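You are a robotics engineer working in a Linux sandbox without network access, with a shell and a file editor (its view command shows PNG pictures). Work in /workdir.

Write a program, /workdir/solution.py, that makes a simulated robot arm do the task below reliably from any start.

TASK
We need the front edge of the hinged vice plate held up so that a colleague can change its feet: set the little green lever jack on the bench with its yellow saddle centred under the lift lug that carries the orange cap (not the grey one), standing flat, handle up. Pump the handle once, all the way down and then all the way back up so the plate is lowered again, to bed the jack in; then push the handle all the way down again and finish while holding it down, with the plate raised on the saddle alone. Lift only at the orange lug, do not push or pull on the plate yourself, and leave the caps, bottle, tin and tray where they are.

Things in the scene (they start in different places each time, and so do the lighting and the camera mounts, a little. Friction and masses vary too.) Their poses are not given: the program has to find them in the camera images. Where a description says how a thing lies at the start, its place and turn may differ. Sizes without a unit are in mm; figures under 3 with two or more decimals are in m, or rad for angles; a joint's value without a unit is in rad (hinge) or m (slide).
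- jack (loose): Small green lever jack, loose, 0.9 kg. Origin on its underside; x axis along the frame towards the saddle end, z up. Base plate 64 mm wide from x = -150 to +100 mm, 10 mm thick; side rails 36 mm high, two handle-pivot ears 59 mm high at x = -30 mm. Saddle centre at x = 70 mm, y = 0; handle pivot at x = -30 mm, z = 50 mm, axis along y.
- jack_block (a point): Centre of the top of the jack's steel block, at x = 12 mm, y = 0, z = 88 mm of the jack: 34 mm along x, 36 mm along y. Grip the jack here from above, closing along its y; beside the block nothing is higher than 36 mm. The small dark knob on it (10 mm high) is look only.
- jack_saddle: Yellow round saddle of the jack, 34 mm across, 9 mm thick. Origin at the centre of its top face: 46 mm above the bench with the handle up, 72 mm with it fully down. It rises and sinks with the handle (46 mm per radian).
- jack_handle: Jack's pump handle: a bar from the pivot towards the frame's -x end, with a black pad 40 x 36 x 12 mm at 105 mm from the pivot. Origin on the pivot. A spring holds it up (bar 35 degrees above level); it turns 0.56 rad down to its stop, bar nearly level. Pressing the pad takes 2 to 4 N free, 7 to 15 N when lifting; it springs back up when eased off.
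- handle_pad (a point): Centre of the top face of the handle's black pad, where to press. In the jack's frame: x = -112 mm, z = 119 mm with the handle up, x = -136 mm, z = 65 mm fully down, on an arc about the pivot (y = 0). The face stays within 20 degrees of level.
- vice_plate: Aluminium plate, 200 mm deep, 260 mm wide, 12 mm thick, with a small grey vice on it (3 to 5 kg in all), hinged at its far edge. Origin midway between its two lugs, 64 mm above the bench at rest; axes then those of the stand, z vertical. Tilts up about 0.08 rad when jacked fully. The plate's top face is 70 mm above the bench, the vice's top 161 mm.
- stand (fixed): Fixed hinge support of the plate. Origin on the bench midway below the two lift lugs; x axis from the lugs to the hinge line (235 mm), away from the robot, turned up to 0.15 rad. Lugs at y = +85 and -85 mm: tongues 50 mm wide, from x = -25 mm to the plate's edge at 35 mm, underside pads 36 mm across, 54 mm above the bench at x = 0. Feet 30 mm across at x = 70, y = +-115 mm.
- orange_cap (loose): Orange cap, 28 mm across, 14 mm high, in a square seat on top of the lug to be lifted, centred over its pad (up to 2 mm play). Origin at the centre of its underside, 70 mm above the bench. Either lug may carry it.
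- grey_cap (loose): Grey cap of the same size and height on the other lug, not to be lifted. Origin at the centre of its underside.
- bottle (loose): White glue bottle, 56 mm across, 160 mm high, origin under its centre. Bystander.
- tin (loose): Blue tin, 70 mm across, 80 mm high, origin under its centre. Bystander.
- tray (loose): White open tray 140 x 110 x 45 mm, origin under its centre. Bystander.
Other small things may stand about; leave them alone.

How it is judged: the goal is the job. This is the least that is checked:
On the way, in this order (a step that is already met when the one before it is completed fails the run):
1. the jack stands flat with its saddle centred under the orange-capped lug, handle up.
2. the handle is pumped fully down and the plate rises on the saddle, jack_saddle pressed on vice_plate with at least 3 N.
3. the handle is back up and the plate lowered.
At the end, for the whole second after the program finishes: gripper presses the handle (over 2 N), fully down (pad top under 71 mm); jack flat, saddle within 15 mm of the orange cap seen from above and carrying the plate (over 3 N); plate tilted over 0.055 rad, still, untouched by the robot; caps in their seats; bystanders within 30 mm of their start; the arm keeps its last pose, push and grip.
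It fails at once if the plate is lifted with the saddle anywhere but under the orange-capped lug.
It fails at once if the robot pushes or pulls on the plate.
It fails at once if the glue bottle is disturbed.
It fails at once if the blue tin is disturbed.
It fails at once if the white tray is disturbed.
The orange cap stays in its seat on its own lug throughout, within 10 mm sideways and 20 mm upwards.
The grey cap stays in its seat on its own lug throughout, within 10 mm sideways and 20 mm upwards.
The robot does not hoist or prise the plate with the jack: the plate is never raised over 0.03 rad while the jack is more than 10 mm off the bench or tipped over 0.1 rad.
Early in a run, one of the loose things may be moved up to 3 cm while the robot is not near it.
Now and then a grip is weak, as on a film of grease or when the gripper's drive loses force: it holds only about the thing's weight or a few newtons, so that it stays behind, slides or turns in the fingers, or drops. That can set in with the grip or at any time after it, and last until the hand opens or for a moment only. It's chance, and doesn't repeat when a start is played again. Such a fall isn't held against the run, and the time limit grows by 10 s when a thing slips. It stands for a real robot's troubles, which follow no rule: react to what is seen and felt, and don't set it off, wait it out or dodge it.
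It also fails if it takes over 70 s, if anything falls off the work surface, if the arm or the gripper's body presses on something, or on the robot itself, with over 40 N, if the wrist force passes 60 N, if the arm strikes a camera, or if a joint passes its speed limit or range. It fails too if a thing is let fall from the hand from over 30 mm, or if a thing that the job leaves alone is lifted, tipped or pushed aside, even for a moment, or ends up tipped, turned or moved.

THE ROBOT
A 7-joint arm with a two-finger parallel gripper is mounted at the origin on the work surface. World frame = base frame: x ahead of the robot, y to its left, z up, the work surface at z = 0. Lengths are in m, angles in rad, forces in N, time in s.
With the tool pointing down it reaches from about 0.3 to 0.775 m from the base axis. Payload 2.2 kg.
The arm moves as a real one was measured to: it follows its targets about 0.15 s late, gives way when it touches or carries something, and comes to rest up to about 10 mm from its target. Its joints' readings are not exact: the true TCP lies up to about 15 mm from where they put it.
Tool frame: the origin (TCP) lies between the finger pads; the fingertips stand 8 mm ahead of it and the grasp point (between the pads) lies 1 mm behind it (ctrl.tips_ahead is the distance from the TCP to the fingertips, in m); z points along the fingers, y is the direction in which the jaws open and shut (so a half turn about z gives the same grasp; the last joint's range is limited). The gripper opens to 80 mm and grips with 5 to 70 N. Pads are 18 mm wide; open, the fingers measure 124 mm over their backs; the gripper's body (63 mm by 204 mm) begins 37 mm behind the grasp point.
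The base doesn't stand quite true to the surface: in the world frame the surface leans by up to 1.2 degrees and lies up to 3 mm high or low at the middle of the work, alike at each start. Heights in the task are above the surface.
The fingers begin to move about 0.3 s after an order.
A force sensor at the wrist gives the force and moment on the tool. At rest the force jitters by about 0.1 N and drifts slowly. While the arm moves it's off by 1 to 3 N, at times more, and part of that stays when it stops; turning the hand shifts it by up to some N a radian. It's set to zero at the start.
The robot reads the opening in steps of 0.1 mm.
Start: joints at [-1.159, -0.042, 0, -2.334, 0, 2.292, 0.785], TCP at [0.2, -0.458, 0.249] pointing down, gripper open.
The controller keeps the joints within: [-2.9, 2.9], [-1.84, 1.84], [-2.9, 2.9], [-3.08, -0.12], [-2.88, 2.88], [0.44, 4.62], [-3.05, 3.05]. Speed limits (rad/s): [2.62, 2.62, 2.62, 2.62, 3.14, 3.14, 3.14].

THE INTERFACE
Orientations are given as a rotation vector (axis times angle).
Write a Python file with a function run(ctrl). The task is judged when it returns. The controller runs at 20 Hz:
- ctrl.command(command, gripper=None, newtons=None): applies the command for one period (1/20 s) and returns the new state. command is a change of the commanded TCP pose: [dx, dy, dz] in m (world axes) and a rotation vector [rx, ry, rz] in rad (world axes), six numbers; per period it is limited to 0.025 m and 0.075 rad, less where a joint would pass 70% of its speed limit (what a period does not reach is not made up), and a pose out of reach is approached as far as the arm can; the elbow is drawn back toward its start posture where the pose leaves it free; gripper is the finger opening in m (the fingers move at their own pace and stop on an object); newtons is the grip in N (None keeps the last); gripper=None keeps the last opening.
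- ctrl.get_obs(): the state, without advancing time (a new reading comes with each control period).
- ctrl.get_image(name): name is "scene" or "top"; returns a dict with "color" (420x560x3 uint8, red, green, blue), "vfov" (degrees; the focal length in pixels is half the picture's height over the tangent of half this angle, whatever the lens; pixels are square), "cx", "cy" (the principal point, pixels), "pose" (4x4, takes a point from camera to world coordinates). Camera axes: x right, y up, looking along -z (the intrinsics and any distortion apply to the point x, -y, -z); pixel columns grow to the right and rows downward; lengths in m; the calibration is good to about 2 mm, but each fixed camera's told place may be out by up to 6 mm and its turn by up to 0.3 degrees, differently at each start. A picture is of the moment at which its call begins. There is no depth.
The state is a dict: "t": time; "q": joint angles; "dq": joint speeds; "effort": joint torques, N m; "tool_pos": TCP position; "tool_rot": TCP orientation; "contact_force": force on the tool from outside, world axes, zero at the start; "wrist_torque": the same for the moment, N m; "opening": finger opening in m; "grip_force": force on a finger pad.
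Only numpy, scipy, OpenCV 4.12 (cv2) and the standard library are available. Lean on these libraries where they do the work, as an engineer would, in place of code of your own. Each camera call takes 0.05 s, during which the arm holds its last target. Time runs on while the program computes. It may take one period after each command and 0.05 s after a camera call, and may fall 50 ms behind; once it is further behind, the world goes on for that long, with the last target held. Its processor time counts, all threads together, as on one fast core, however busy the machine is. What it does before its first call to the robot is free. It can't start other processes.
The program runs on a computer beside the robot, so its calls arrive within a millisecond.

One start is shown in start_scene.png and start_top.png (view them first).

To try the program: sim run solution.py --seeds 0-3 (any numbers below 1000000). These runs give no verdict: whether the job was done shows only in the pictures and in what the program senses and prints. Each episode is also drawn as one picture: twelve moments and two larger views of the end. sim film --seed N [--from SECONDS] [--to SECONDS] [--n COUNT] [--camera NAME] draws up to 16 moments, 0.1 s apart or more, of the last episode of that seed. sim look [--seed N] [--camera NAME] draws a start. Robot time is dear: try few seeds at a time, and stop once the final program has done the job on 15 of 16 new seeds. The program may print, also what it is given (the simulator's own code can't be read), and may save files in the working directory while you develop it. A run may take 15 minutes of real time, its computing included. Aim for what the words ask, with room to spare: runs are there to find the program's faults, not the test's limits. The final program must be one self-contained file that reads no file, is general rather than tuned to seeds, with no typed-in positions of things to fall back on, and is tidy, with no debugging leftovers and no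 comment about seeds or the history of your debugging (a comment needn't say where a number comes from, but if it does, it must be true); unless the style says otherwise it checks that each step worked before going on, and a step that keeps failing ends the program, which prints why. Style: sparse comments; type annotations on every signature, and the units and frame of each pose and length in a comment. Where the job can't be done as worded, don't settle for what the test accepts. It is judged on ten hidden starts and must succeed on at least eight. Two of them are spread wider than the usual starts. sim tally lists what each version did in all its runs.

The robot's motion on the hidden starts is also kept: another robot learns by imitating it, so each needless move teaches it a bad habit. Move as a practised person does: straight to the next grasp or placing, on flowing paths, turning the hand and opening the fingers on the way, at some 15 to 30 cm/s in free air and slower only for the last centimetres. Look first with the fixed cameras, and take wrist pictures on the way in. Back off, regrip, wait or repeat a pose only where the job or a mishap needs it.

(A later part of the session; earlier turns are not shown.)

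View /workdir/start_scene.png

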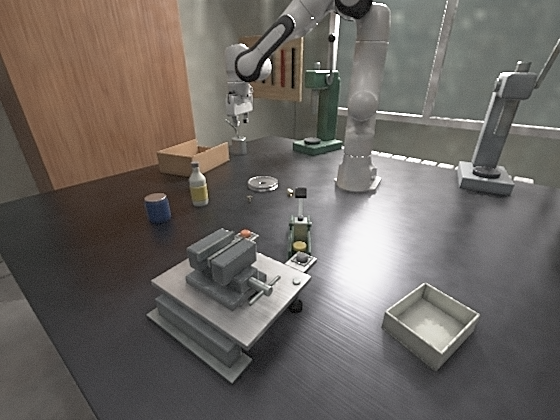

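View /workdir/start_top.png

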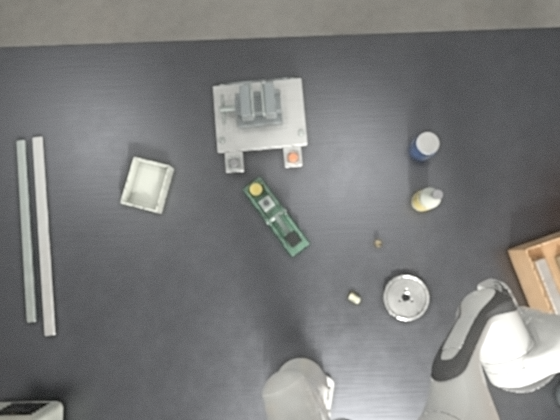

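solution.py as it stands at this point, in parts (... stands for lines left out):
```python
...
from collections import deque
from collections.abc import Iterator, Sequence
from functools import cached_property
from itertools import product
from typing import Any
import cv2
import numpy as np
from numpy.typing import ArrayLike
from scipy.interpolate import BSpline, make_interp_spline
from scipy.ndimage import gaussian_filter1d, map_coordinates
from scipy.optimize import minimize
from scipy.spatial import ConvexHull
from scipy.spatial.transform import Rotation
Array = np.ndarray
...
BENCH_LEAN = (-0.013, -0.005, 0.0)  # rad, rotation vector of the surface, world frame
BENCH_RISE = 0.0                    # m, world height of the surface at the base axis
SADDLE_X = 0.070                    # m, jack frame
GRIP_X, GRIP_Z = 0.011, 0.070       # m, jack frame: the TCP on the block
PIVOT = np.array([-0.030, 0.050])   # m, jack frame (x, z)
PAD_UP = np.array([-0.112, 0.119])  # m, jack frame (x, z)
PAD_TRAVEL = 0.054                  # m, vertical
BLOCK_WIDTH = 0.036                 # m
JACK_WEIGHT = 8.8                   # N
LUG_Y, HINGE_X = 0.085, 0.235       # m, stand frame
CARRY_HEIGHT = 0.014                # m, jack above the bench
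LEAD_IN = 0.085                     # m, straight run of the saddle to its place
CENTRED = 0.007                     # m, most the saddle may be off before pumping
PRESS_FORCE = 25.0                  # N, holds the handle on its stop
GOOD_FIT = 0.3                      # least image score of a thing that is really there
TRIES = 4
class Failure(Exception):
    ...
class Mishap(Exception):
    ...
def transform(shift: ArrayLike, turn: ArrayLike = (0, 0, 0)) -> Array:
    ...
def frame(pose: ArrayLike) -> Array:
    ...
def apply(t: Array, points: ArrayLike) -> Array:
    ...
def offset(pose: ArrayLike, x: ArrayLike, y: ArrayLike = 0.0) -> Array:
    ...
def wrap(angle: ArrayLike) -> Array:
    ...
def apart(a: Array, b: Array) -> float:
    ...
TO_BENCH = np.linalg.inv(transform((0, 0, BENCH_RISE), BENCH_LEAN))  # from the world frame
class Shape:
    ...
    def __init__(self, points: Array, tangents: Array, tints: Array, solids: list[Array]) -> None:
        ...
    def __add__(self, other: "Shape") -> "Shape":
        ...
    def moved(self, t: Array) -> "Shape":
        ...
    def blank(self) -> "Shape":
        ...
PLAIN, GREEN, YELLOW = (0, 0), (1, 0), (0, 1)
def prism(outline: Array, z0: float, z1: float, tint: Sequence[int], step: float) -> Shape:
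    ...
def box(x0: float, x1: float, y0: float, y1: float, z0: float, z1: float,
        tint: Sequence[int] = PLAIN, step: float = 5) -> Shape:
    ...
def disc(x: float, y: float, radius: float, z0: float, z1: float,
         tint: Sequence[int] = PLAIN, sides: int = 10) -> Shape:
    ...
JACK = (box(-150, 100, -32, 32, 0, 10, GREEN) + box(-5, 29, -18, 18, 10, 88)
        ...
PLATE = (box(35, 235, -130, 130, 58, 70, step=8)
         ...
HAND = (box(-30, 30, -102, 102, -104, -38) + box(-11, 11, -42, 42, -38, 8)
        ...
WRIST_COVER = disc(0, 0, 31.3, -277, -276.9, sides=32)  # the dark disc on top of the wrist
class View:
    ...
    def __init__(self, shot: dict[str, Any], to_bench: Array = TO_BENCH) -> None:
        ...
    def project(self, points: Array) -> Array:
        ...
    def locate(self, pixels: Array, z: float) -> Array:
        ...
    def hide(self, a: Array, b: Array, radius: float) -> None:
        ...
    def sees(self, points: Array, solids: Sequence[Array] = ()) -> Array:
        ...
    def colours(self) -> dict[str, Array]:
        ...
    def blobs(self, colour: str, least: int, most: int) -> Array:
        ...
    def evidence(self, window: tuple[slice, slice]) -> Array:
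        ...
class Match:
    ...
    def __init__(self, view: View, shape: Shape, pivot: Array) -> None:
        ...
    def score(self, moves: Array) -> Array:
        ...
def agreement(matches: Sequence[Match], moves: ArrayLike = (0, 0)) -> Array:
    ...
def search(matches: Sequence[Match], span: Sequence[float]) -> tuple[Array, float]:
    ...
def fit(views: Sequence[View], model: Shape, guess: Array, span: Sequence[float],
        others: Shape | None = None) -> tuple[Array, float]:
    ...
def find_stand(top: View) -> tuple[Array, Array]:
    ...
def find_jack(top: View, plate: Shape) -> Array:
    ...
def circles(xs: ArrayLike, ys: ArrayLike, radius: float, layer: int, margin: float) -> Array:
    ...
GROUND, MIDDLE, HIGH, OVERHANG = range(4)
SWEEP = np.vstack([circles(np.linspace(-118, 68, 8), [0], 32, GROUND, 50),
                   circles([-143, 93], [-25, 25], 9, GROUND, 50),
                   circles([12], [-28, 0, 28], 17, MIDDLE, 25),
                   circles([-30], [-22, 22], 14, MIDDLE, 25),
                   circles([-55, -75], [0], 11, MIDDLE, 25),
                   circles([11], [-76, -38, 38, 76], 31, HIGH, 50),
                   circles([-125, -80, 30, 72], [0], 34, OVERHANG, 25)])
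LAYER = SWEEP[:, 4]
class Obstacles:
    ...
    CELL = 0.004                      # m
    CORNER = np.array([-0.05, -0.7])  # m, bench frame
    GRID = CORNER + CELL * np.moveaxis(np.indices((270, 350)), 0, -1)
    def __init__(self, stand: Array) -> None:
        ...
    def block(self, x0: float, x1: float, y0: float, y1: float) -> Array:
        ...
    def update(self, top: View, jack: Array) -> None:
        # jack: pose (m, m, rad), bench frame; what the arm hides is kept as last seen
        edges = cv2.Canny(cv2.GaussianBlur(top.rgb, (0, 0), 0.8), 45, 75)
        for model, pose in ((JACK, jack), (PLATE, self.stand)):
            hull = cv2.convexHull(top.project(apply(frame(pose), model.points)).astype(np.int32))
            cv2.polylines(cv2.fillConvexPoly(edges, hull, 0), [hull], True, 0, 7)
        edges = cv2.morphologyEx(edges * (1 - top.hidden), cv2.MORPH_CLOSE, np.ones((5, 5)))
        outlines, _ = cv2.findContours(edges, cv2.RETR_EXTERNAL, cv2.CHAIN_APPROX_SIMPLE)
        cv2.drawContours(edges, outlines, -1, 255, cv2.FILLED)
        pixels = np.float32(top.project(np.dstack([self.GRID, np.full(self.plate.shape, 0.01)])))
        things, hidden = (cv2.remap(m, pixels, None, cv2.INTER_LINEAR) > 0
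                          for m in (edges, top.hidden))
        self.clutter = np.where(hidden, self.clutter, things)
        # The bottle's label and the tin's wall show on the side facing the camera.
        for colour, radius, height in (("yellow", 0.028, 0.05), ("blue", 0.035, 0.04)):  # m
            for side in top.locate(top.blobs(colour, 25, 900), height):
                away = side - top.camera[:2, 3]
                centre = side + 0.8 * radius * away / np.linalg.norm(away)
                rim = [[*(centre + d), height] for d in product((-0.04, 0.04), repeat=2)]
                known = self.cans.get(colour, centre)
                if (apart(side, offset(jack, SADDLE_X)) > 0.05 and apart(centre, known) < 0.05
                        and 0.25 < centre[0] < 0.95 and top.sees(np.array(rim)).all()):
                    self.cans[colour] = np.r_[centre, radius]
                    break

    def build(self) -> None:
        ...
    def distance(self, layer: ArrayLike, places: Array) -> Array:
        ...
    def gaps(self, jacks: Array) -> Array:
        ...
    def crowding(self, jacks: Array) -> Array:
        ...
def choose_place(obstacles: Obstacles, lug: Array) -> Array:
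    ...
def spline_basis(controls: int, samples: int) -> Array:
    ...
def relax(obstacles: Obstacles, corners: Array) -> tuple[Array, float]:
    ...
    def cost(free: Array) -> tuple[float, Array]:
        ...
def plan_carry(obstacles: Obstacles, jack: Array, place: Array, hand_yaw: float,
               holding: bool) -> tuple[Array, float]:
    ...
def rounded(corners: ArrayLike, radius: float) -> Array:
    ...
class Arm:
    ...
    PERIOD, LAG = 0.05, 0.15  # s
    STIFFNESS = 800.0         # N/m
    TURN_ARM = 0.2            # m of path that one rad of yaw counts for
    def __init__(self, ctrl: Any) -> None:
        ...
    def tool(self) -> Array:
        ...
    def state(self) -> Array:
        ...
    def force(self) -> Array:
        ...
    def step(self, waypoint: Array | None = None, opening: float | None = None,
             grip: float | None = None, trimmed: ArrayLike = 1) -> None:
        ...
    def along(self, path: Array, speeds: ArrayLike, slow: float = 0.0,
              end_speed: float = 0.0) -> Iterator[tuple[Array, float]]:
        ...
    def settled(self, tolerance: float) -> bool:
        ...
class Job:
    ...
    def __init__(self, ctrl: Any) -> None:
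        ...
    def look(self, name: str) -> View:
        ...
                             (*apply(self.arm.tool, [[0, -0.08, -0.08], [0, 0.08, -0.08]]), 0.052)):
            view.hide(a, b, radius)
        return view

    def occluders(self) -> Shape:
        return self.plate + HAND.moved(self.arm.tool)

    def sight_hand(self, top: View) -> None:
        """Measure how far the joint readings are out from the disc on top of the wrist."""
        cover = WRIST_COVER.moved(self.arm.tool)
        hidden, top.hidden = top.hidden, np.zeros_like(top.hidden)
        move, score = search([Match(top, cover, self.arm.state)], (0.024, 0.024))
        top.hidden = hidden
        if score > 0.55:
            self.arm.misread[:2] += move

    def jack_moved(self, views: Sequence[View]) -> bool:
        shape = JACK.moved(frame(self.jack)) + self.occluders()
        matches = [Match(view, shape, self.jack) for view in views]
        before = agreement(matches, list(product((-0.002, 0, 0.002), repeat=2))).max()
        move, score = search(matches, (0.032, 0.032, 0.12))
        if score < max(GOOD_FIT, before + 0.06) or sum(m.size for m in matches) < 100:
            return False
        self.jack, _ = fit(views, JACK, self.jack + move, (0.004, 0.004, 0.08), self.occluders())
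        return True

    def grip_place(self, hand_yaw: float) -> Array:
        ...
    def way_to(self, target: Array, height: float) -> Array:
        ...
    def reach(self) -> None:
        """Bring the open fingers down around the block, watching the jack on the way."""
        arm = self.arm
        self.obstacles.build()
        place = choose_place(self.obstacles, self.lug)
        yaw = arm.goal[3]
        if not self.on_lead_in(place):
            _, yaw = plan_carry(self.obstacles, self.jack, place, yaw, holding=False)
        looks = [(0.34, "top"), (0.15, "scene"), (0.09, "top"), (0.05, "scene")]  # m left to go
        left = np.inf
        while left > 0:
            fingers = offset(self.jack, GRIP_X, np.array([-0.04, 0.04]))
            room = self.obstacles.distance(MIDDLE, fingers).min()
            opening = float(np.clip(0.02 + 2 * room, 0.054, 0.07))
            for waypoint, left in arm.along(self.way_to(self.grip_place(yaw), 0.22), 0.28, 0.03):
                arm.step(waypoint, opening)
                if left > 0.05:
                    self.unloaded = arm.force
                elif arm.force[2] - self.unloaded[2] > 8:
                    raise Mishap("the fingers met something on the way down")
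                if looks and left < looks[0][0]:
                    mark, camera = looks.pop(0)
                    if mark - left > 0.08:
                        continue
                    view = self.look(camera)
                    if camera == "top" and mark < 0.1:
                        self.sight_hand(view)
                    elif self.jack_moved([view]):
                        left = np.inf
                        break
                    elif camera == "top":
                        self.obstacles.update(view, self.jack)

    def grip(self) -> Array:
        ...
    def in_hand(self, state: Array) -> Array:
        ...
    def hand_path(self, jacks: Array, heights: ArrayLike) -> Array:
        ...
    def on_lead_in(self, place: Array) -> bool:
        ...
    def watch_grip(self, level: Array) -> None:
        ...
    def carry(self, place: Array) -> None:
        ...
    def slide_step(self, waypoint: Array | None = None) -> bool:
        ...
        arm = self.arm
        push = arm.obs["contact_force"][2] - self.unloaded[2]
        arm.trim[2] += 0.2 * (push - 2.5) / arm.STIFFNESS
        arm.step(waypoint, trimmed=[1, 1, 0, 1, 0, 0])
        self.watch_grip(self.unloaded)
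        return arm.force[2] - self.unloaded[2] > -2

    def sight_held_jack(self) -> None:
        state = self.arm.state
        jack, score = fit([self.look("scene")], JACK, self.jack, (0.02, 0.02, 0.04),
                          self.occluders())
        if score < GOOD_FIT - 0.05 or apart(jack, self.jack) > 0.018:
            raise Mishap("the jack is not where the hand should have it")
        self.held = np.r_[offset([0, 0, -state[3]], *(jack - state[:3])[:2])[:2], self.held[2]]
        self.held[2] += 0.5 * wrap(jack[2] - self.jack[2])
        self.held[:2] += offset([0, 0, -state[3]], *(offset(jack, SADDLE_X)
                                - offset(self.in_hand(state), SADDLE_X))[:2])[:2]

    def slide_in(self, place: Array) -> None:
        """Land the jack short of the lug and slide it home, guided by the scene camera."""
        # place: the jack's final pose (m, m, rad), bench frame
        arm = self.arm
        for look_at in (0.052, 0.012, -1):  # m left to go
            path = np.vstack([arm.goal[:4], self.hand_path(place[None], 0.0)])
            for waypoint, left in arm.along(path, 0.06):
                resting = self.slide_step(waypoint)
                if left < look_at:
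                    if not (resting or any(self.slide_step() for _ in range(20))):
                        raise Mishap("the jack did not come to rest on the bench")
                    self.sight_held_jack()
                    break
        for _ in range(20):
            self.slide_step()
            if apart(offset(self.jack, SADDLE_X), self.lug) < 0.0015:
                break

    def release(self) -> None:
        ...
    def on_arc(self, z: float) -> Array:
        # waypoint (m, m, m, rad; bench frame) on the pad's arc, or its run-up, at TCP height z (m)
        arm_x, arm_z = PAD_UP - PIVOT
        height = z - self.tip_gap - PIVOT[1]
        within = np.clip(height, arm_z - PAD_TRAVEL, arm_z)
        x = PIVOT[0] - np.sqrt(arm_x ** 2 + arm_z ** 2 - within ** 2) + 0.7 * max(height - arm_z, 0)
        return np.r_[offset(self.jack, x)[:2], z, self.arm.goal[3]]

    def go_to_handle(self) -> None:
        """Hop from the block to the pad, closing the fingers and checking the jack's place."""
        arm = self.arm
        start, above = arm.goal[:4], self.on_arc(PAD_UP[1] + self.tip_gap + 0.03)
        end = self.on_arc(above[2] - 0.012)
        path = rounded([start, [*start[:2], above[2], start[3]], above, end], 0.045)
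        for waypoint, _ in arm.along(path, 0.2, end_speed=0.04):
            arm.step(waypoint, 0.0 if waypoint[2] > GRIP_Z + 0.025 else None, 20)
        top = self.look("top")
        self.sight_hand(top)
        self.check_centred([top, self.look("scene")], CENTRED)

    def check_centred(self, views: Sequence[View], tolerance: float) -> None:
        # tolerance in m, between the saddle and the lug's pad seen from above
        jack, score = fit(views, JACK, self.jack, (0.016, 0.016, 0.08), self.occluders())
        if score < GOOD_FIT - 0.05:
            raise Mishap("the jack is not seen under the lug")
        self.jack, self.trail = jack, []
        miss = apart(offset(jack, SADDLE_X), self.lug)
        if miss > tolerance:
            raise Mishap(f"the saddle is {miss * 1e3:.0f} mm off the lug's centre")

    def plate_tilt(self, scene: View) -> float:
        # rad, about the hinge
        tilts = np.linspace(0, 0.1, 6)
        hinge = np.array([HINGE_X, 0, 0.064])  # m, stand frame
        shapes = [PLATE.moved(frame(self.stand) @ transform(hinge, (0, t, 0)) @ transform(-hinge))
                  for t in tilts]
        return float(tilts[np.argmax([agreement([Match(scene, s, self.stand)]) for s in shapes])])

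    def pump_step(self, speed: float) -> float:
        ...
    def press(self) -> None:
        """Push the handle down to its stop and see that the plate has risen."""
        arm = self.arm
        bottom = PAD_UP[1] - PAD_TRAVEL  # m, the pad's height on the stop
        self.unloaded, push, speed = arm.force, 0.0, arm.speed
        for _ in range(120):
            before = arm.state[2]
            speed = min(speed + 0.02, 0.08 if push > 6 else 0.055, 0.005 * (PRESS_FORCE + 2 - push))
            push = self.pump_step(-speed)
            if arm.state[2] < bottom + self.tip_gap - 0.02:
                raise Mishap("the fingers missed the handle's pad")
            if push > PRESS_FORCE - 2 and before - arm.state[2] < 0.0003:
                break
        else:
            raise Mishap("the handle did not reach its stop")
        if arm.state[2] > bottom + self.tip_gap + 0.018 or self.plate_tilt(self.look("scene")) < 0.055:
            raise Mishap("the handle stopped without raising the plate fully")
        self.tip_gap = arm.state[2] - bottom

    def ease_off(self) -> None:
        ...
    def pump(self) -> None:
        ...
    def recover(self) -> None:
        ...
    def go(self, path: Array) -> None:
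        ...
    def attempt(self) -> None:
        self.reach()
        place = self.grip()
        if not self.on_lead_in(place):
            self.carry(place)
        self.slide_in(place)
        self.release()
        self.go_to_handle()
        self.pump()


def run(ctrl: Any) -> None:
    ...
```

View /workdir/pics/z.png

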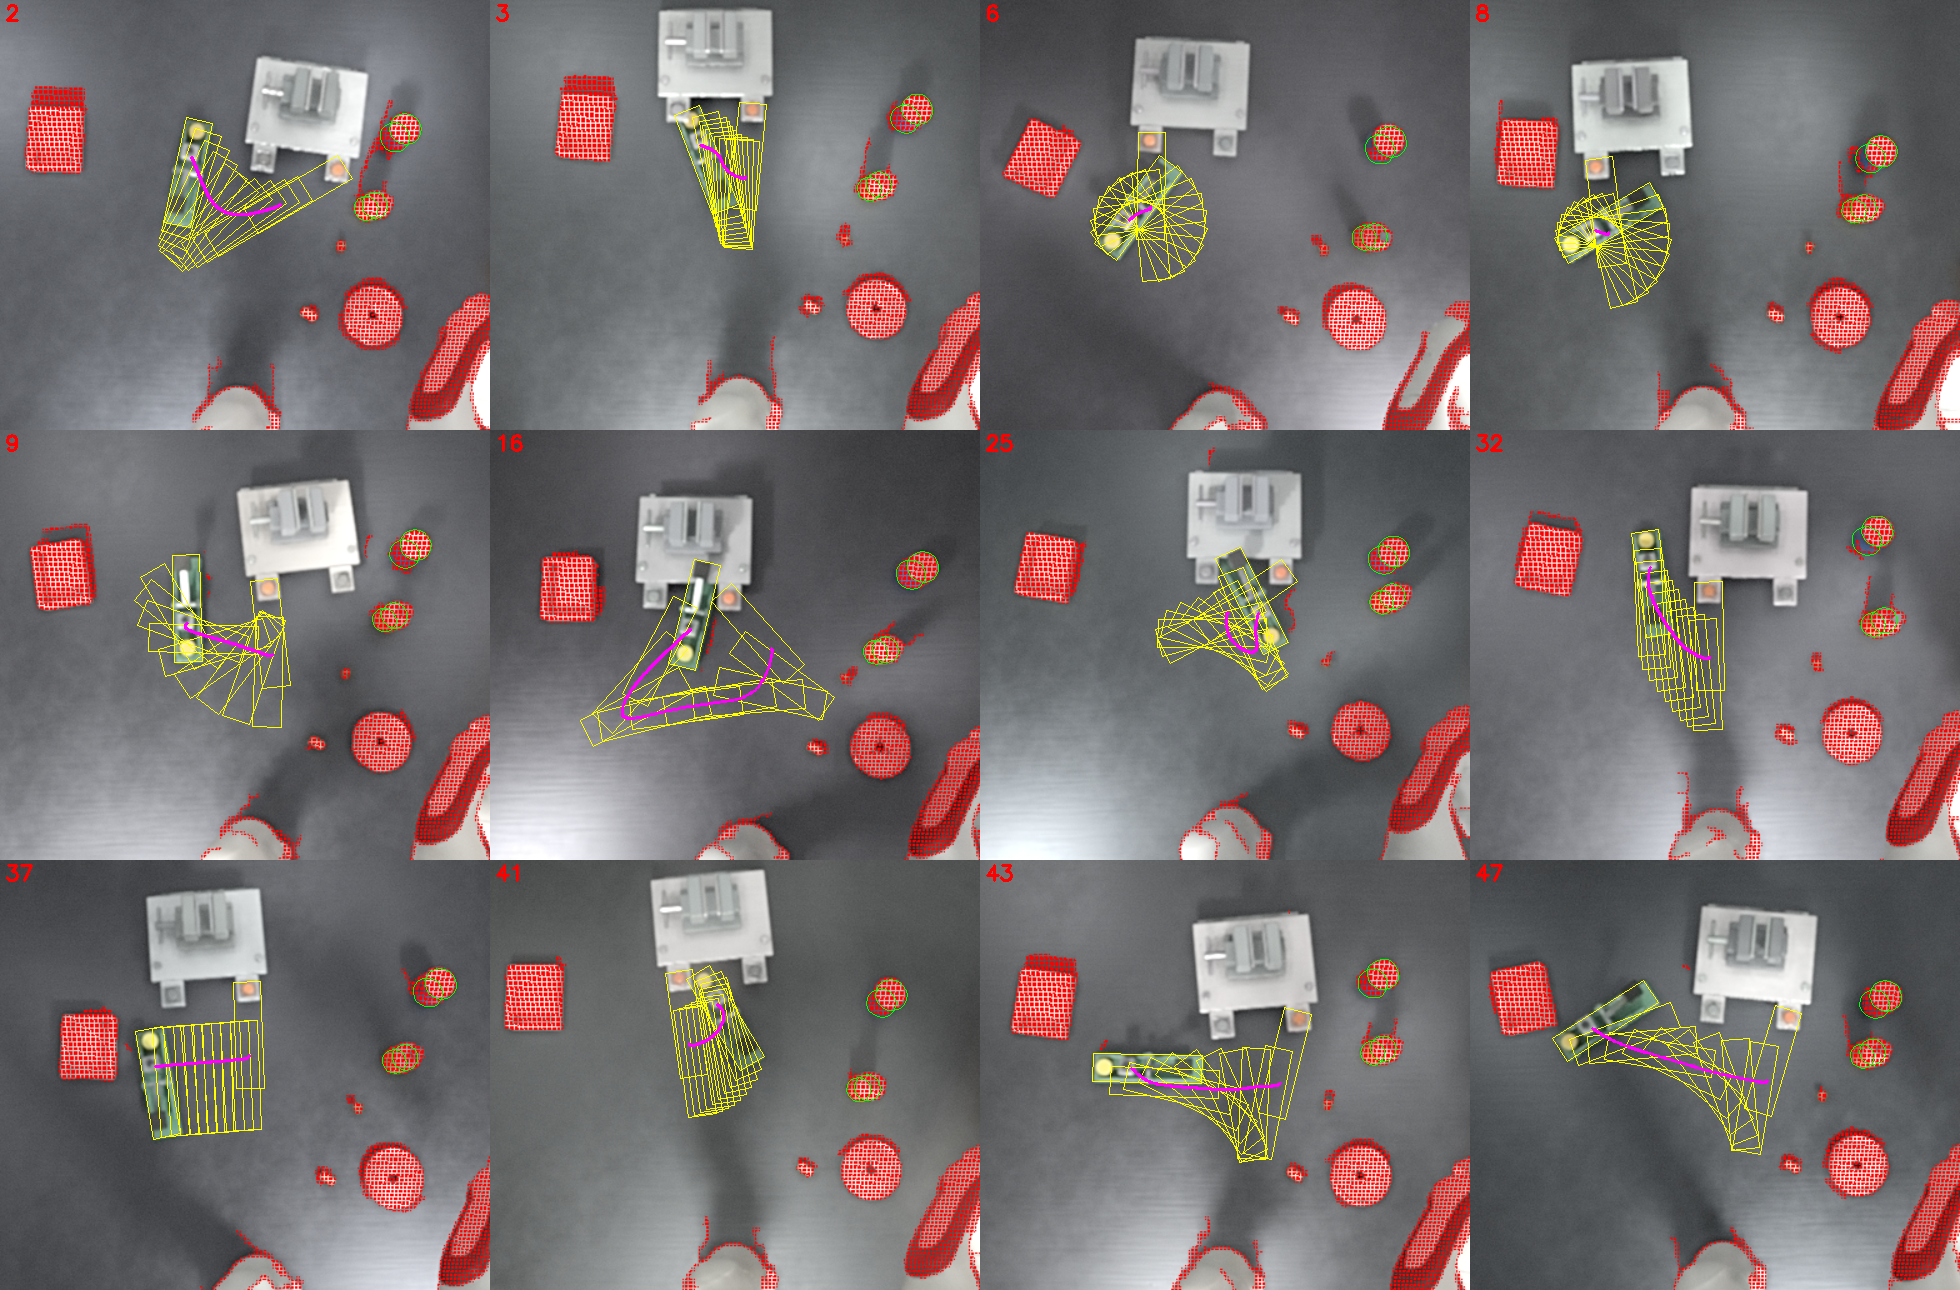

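```bash
cd /workdir; for s in $(seq 48 199); do p=$(sim look --seed $s --camera top | sed 's/picture: //'); mv $p looks/top_$s.png; done
python3 - <<'E'
s=open('solution.py').read()
s=s.replace('''        edges = cv2.Canny(cv2.GaussianBlur(top.rgb, (0, 0), 0.8), 45, 75)
''','''        # Things have sharp outlines and, unlike shadows, are lighter or warmer than the bench.
        image = cv2.GaussianBlur(top.rgb, (0, 0), 0.8)
        bench = cv2.resize(cv2.medianBlur(image[::4, ::4].copy(), 35), image.shape[1::-1])
        red, green, blue = cv2.split(image.astype(np.int16) - bench)
        edges = cv2.dilate(cv2.Canny(image, 45, 75), None) * ((green > 32) | (abs(red - blue) > 20))
''')
open('solution.py','w').write(s)
E
OPENBLAS_NUM_THREADS=1 python3 t6.py "range(200)" "(1,2,5,14,16,25,35,40)" > plan.txt; grep -c . plan.txt; python3 - <<'E'
import re
for l in open('/workdir/plan.txt'):
    if 'FAIL' in l: print(l,end=''); continue
    n=[float(x) for x in re.findall(r'-?\d+\.?\d*',l)]
    if n[1]!=2 or min(n[2:5])<22 or min(n[6:9])<22 or n[12]<40 or abs(n[14])>.25 or n[17]>n[18]+.12 or n[19]<.35: print(l,end='')
E
```

View /workdir/pics/z.png

```text
200
2 2 start [78. 81. 89. 79.] route [48. 28. 89. 13.] place [ 16.   6.  32. -57.] skew -0.90 turn 0.84 yaw -0.20 len 0.28/0.22 padr 0.46 t 0.05 0.04
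16 2 start [ 39.   5. 114. -67.] route [ 39.   5. 114. -67.] place [ 26.  14. 115. -58.] skew -0.10 turn -3.24 yaw -0.24 len 0.14/0.12 padr 0.36 t 0.04 0.07
24 2 start [ 87. 142. 172. 152.] route [78. 73. 39. 19.] place [ 27.  12.  39. -58.] skew -0.35 turn -1.99 yaw 0.77 len 0.30/0.29 padr 0.46 t 0.04 0.03
25 2 start [ 39.  12. 117. -34.] route [ 38.  12. 117. -34.] place [ 26.  14. 115. -57.] skew -0.10 turn -2.57 yaw 0.45 len 0.10/0.09 padr 0.43 t 0.04 0.08
32 2 start [59. 49.  9. 63.] route [47. 41.  9. 19.] place [ 24.  15. 119. -57.] skew 0.05 turn 0.14 yaw 0.15 len 0.28/0.25 padr 0.38 t 0.03 0.02
43 2 start [ 77. 106. 165.  46.] route [ 38.  61. 110.  18.] place [ 27.  12.  67. -57.] skew -0.35 turn 1.80 yaw 1.54 len 0.34/0.33 padr 0.40 t 0.04 0.03
60 2 start [ 76. 219. 233. 170.] route [42. 65. 57. 15.] place [ 23.   7.  42. -58.] skew -0.60 turn -0.16 yaw -0.64 len 0.41/0.40 padr 0.45 t 0.03 0.02
66 2 start [ 49.   8.  64. -24.] route [ 49.   8.  64. -24.] place [ 26.  14. 115. -58.] skew 0.10 turn -0.52 yaw -0.39 len 0.15/0.13 padr 0.44 t 0.04 0.03
67 2 start [132. 147. 209.  74.] route [70. 87. 90. 19.] place [ 27.  12.  33. -57.] skew -0.35 turn -0.56 yaw -0.99 len 0.26/0.26 padr 0.38 t 0.03 0.02
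85 2 start [ 67. 122. 106. 116.] route [47. 59. 81. 15.] place [ 27.  12.  58. -58.] skew -0.30 turn 0.89 yaw 0.59 len 0.35/0.33 padr 0.37 t 0.03 0.02
101 2 start [ 87. 191. 236. 133.] route [82. 76. 40. 18.] place [ 27.  11.  40. -57.] skew -0.40 turn -0.39 yaw -0.78 len 0.37/0.37 padr 0.49 t 0.03 0.02
113 2 start [122. 113. 139. 116.] route [46. 38. 61. 19.] place [ 27.  12.  47. -57.] skew -0.35 turn -2.58 yaw 0.24 len 0.31/0.30 padr 0.46 t 0.03 0.04
114 2 start [ 68.  13. 104. -11.] route [ 68.  13. 104. -11.] place [ 26.  14. 115. -57.] skew 0.10 turn -0.21 yaw -0.06 len 0.13/0.11 padr 0.41 t 0.03 0.02
123 2 start [ 32. 209. 263. 140.] route [32. 56. 56. 14.] place [ 20.   6.  34. -57.] skew -0.70 turn -0.21 yaw -1.02 len 0.32/0.32 padr 0.51 t 0.03 0.02
128 2 start [100.  16.  75.  23.] route [98. 16. 75. 23.] place [ 24.  15. 119. -57.] skew 0.05 turn -1.43 yaw -1.41 len 0.08/0.07 padr 0.49 t 0.03 0.02
129 2 start [ 64. 237. 209. 249.] route [30. 28. 80. 18.] place [ 27.  11.  54. -57.] skew -0.40 turn -2.68 yaw 0.20 len 0.46/0.45 padr 0.42 t 0.03 0.05
137 2 start [ 65.  19.  94. -38.] route [ 58.  19.  94. -38.] place [ 26.  14. 115. -57.] skew 0.10 turn 2.89 yaw 3.04 len 0.10/0.08 padr 0.40 t 0.04 0.07
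144 2 start [168. 157. 218. 136.] route [107.  71.  41.  15.] place [ 23.   7.  40. -57.] skew -0.60 turn -0.63 yaw -1.34 len 0.19/0.19 padr 0.50 t 0.03 0.01
156 2 start [130.  73. 131.  84.] route [69. 73. 80. 21.] place [ 27.  12.  36. -57.] skew -0.25 turn -1.32 yaw -1.67 len 0.13/0.13 padr 0.44 t 0.03 0.02
165 2 start [26. 75. 92. 33.] route [26. 73. 43. 10.] place [ 26.   9.  35. -57.] skew -0.50 turn -0.33 yaw -0.73 len 0.39/0.32 padr 0.41 t 0.03 0.03
176 2 start [ 72. 180. 195. 118.] route [72. 63. 42. 18.] place [ 27.  11.  41. -57.] skew -0.40 turn -1.13 yaw -1.45 len 0.34/0.34 padr 0.47 t 0.04 0.02
182 2 start [102.  21.  80.  29.] route [102.  21.  80.  24.] place [ 26.  14. 115. -58.] skew 0.10 turn -1.55 yaw -1.51 len 0.08/0.07 padr 0.35 t 0.03 0.03
183 2 start [30.  0. 59.  8.] route [30.  0. 59.  8.] place [ 24.  15. 119. -57.] skew -0.05 turn 1.42 yaw 1.24 len 0.20/0.19 padr 0.43 t 0.03 0.02
186 2 start [104.   6.  65.  16.] route [104.   6.  65.  16.] place [ 26.  14. 115. -58.] skew -0.10 turn 1.47 yaw 1.41 len 0.09/0.08 padr 0.46 t 0.03 0.02
189 2 start [ 70. 129. 158.  60.] route [68.  6. 62. 16.] place [ 14.   6.   3. -57.] skew -1.05 turn -0.12 yaw -1.07 len 0.25/0.22 padr 0.54 t 0.03 0.02
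191 2 start [86. 17. 75. 32.] route [86. 17. 75. 24.] place [ 26.  14. 115. -57.] skew 0.10 turn 1.15 yaw 1.23 len 0.09/0.08 padr 0.39 t 0.03 0.02
```

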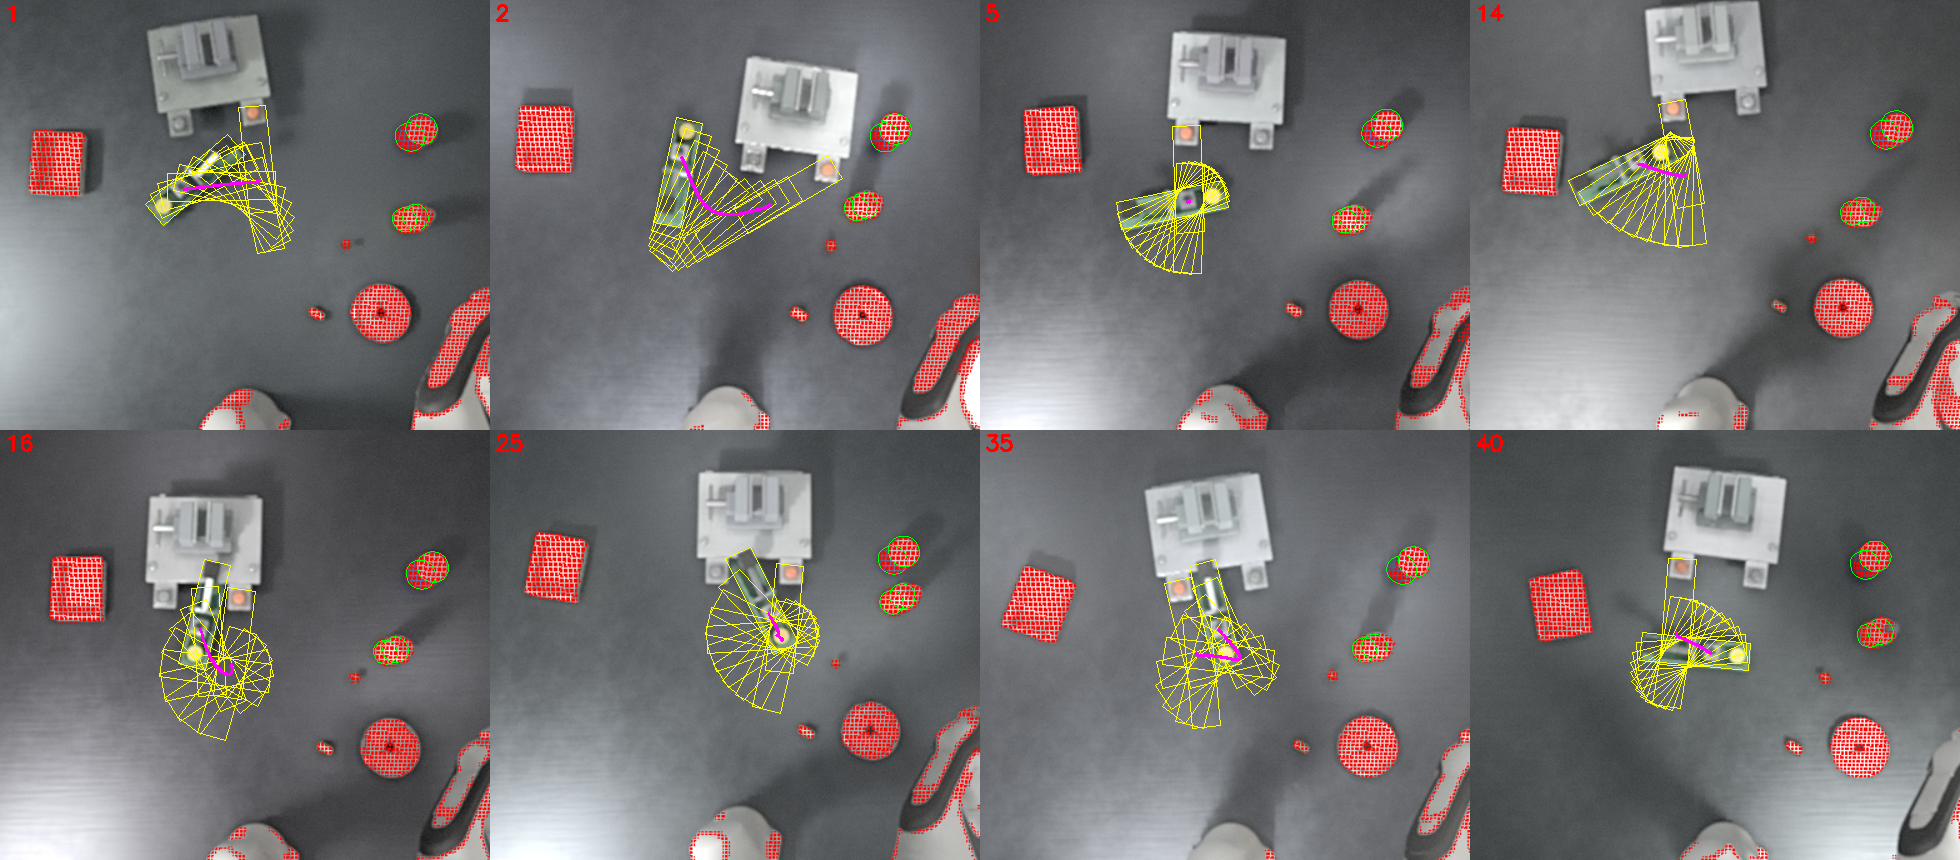

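```bash
cd /workdir; cat > harness.py <<'E'


import pickle as _pk, time as _tm, traceback as _tb
_run = run
class _Rec:
    def __init__(s, c): s.c=c; s.tips_ahead=c.tips_ahead; s.log=[]; s.shots=[]; s.phase='init'; s.job=None
    def get_obs(s): return s.c.get_obs()
    def get_image(s, n):
        o=s.c.get_obs(); im=s.c.get_image(n); j=s.job
        s.shots.append((s.phase,n,o,im,None if j is None else dict(jack=j.jack.copy(),tool=j.arm.tool,reg=j.scene_to_bench,stand=j.stand,lug=j.lug))); return im
    def command(s, c, g=None, n=None):
        o=s.c.command(c,g,n); a=s.job.arm; old=a.obs; a.obs=o; st=a.state; a.obs=old
        s.log.append((s.phase,np.array(c),o,a.goal.copy(),a.trim.copy(),st)); return o
def run(ctrl):
    np.set_printoptions(precision=1,suppress=True,linewidth=200)
    r=_Rec(ctrl); quiet=('carry','release','ease_off','go_to_handle')
    def hook(name):
        f=getattr(Job,name)
        def g(self,*a,**k):
            r.job=self; old=r.phase; r.phase=name; j0=self.jack.copy(); out=None
            try:
                out=f(self,*a,**k); return out
            finally:
                r.phase=old; A=self.arm; x=''
                sad=apply(np.linalg.inv(frame(self.lug))@frame(self.jack),[.07,0,0])[:2]*1e3
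                if name=='sight_hand': x=A.misread*1e3
                if name=='jack_moved': x=(self.jack-j0)*1e3
                if name in('grip','sight_held_jack'): x='held %s'%(self.held*1e3)
                if name in('check_centred','slide_in'): x='saddle %s'%sad
                if name=='reach': x='err %s'%((A.state-A.goal)*1e3)
                if name=='press': x='gap %.1f F %s'%(self.tip_gap*1e3,A.force-self.unloaded)
                if name=='plate_tilt': x=out
                if name not in quiet and (name!='jack_moved' or out): print('%.1f %s %s |'%(A.obs['t'],name,x),end=' ')
        setattr(Job,name,g)
    for n in 'reach jack_moved sight_hand grip carry slide_in sight_held_jack release go_to_handle check_centred press plate_tilt ease_off recover'.split(): hook(n)
    try: _run(r)
    except Exception: print(_tb.format_exc())
    r.phase='end'; r.get_image('top'); r.get_image('scene')
    f='/workdir/data/r%07d.pkl'%int(abs(r.shots[0][3]['pose'][0,3])*1e7); print(f)
    _pk.dump((r.log,r.shots),open(f,'wb'))
E
cat > plot.py <<'E'
import pickle,sys,numpy as np,cv2
log,shots=pickle.load(open(sys.argv[1],'rb'))
t=np.array([l[2]['t'] for l in log]);G,T,S=(np.array([l[i] for l in log]) for i in (3,4,5));C=np.array([l[1] for l in log])
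E=S-np.array([np.interp(t-.15,t,g) for g in G.T]).T
rows=[('cmd mm',C[:,:3]*1e3),('err mm',E[:,:3]*1e3),('err yaw,rx,ry mrad',E[:,3:]*1e3),('trim',T[:,:3]*1e3),('F',np.array([l[2]['contact_force'] for l in log])),('T',np.array([l[2]['wrist_torque'] for l in log])),('z-70 goal,state, opening',np.c_[(G[:,2]*1e3-70).clip(-30,90),(S[:,2]*1e3-70).clip(-30,90),[l[2]['opening']*1e3 for l in log]])]
W,H=1700,160;ims=[]
for n,y in rows:
    im=np.full((H,W,3),255,np.uint8);lo,hi=y.min(),y.max();X=(t/t[-1]*(W-1)).astype(int);Y=lambda v:((hi-v)/(hi-lo)*(H-10)+5)
    for s in range(int(t[-1])+1): cv2.line(im,(int(s/t[-1]*W),0),(int(s/t[-1]*W),H),(230,230,230))
    cv2.line(im,(0,int(Y(0))),(W,int(Y(0))),(150,150,150));cv2.line(im,(0,0),(W,0),(0,0,0))
    for k,c in enumerate([(0,0,255),(0,160,0),(255,0,0)]): cv2.polylines(im,[np.c_[X,Y(y[:,k])].astype(np.int32)],False,c,1,cv2.LINE_AA)
    cv2.putText(im,'%s [%.1f, %.1f]'%(n,lo,hi),(5,15),0,.5,(0,0,0))
    if n=='trim':
        for i in range(1,len(log)):
            if log[i][0]!=log[i-1][0]: cv2.putText(im,'|'+log[i][0],(X[i],H-5-12*(i%3)),0,.4,(0,0,0))
    ims.append(im)
cv2.imwrite('pics/p.png',np.vstack(ims))
E
cat solution.py harness.py > trial.py; sim run trial.py --seeds 0-1; python3 plot.py data/r3427336.pkl
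```

View /workdir/pics/p.png

```text
seed 0: ran (17.55 s, 0.3 s of it while the program computed)
  peaks (forces smoothed over 0.04 s; joint_speed as a share of its limit): {'wrist_N': 34.48, 'joint_speed': 0.33}
  printed:
    3.4 jack_moved [  2.5 -17.2 -12.8] | 3.6 sight_hand [6.5 1.2 0. ] | 4.7 reach err [ -1.4  -2.6   6.1   2.4  -9.4 -11.5] | 5.4 grip held [-11.   0.   0.] | 7.8 sight_held_jack held [-11.6   5.   12.5] | 8.5 sight_held_jack held [-8.4 15.8 23. ] | 9.9 slide_in saddle [ 2.7 -0.5] | 11.6 sight_hand [4.6 0.6 0. ] | 11.6 check_centred saddle [3.3 0.4] | 13.4 plate_tilt 0.08 | 13.4 press gap 10.6 F [-5.3  3.2 23.1] | 14.6 plate_tilt 0.0 | 14.6 check_centred saddle [ 2.7 -0.3] | 16.1 plate_tilt 0.08 | 16.1 press gap 10.5 F [-6.1  2.1 24.8] | Done: the handle is held down and the plate is up on the saddle.
    /workdir/data/r3615118.pkl
seed 1: ran (24.64 s, 0.09 s of it while the program computed)
  peaks (forces smoothed over 0.04 s; joint_speed as a share of its limit): {'wrist_N': 34.92, 'joint_speed': 0.37}
  printed:
    3.1 jack_moved [23.2 -9.8  1.6] | 4.1 sight_hand [-5.4  5.7  0. ] | 5.0 reach err [ 1.6  0.6  6.3  7.2 -2.1 -1.8] | 5.8 grip held [-9.9  0.   0. ] | 8.7 sight_held_jack held [-20.8   5.2   0.3] | 9.6 sight_held_jack held [-13.1  15.6  -2. ] | 10.9 slide_in saddle [ 3.3 -0.6] | 12.6 sight_hand [-5.8  6.3  0. ] | 12.6 check_centred saddle [-4.5 -7.8] | Trying again: the saddle is 9 mm off the lug's centre.
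    13.5 recover  | 14.5 sight_hand [-5.5  6.6  0. ] | 15.5 reach err [-1.5  0.4  4.9 -3.8  2.2 -2.5] | 16.3 grip held [-11.4   0.    0. ] | 16.3 sight_held_jack held [-7.9  5.2  7.2] | 16.4 sight_held_jack held [-7.5  4.8 10.1] | 16.9 slide_in saddle [ 0.4 -1.3] | 18.6 sight_hand [-5.6  6.   0. ] | 18.6 check_centred saddle [-3.2  3.4] | 20.5 plate_tilt 0.08 | 20.5 press gap 10.6 F [-8.1  1.5 26.5] | 21.7 plate_tilt 0.0 | 21.7 check_centred saddle [-3.9  0.5] | 23.2 plate_tilt 0.08 | 23.2 press gap 11.2 F [-5.1  0.5 23.5] | Done: the handle is held down and the plate is up on the saddle.
    /workdir/data/r3427336.pkl
seed 0 drawn, picture: /workdir/pics/film_5_0.png
seed 1 drawn, picture: /workdir/pics/film_5_1.png
2 run
```

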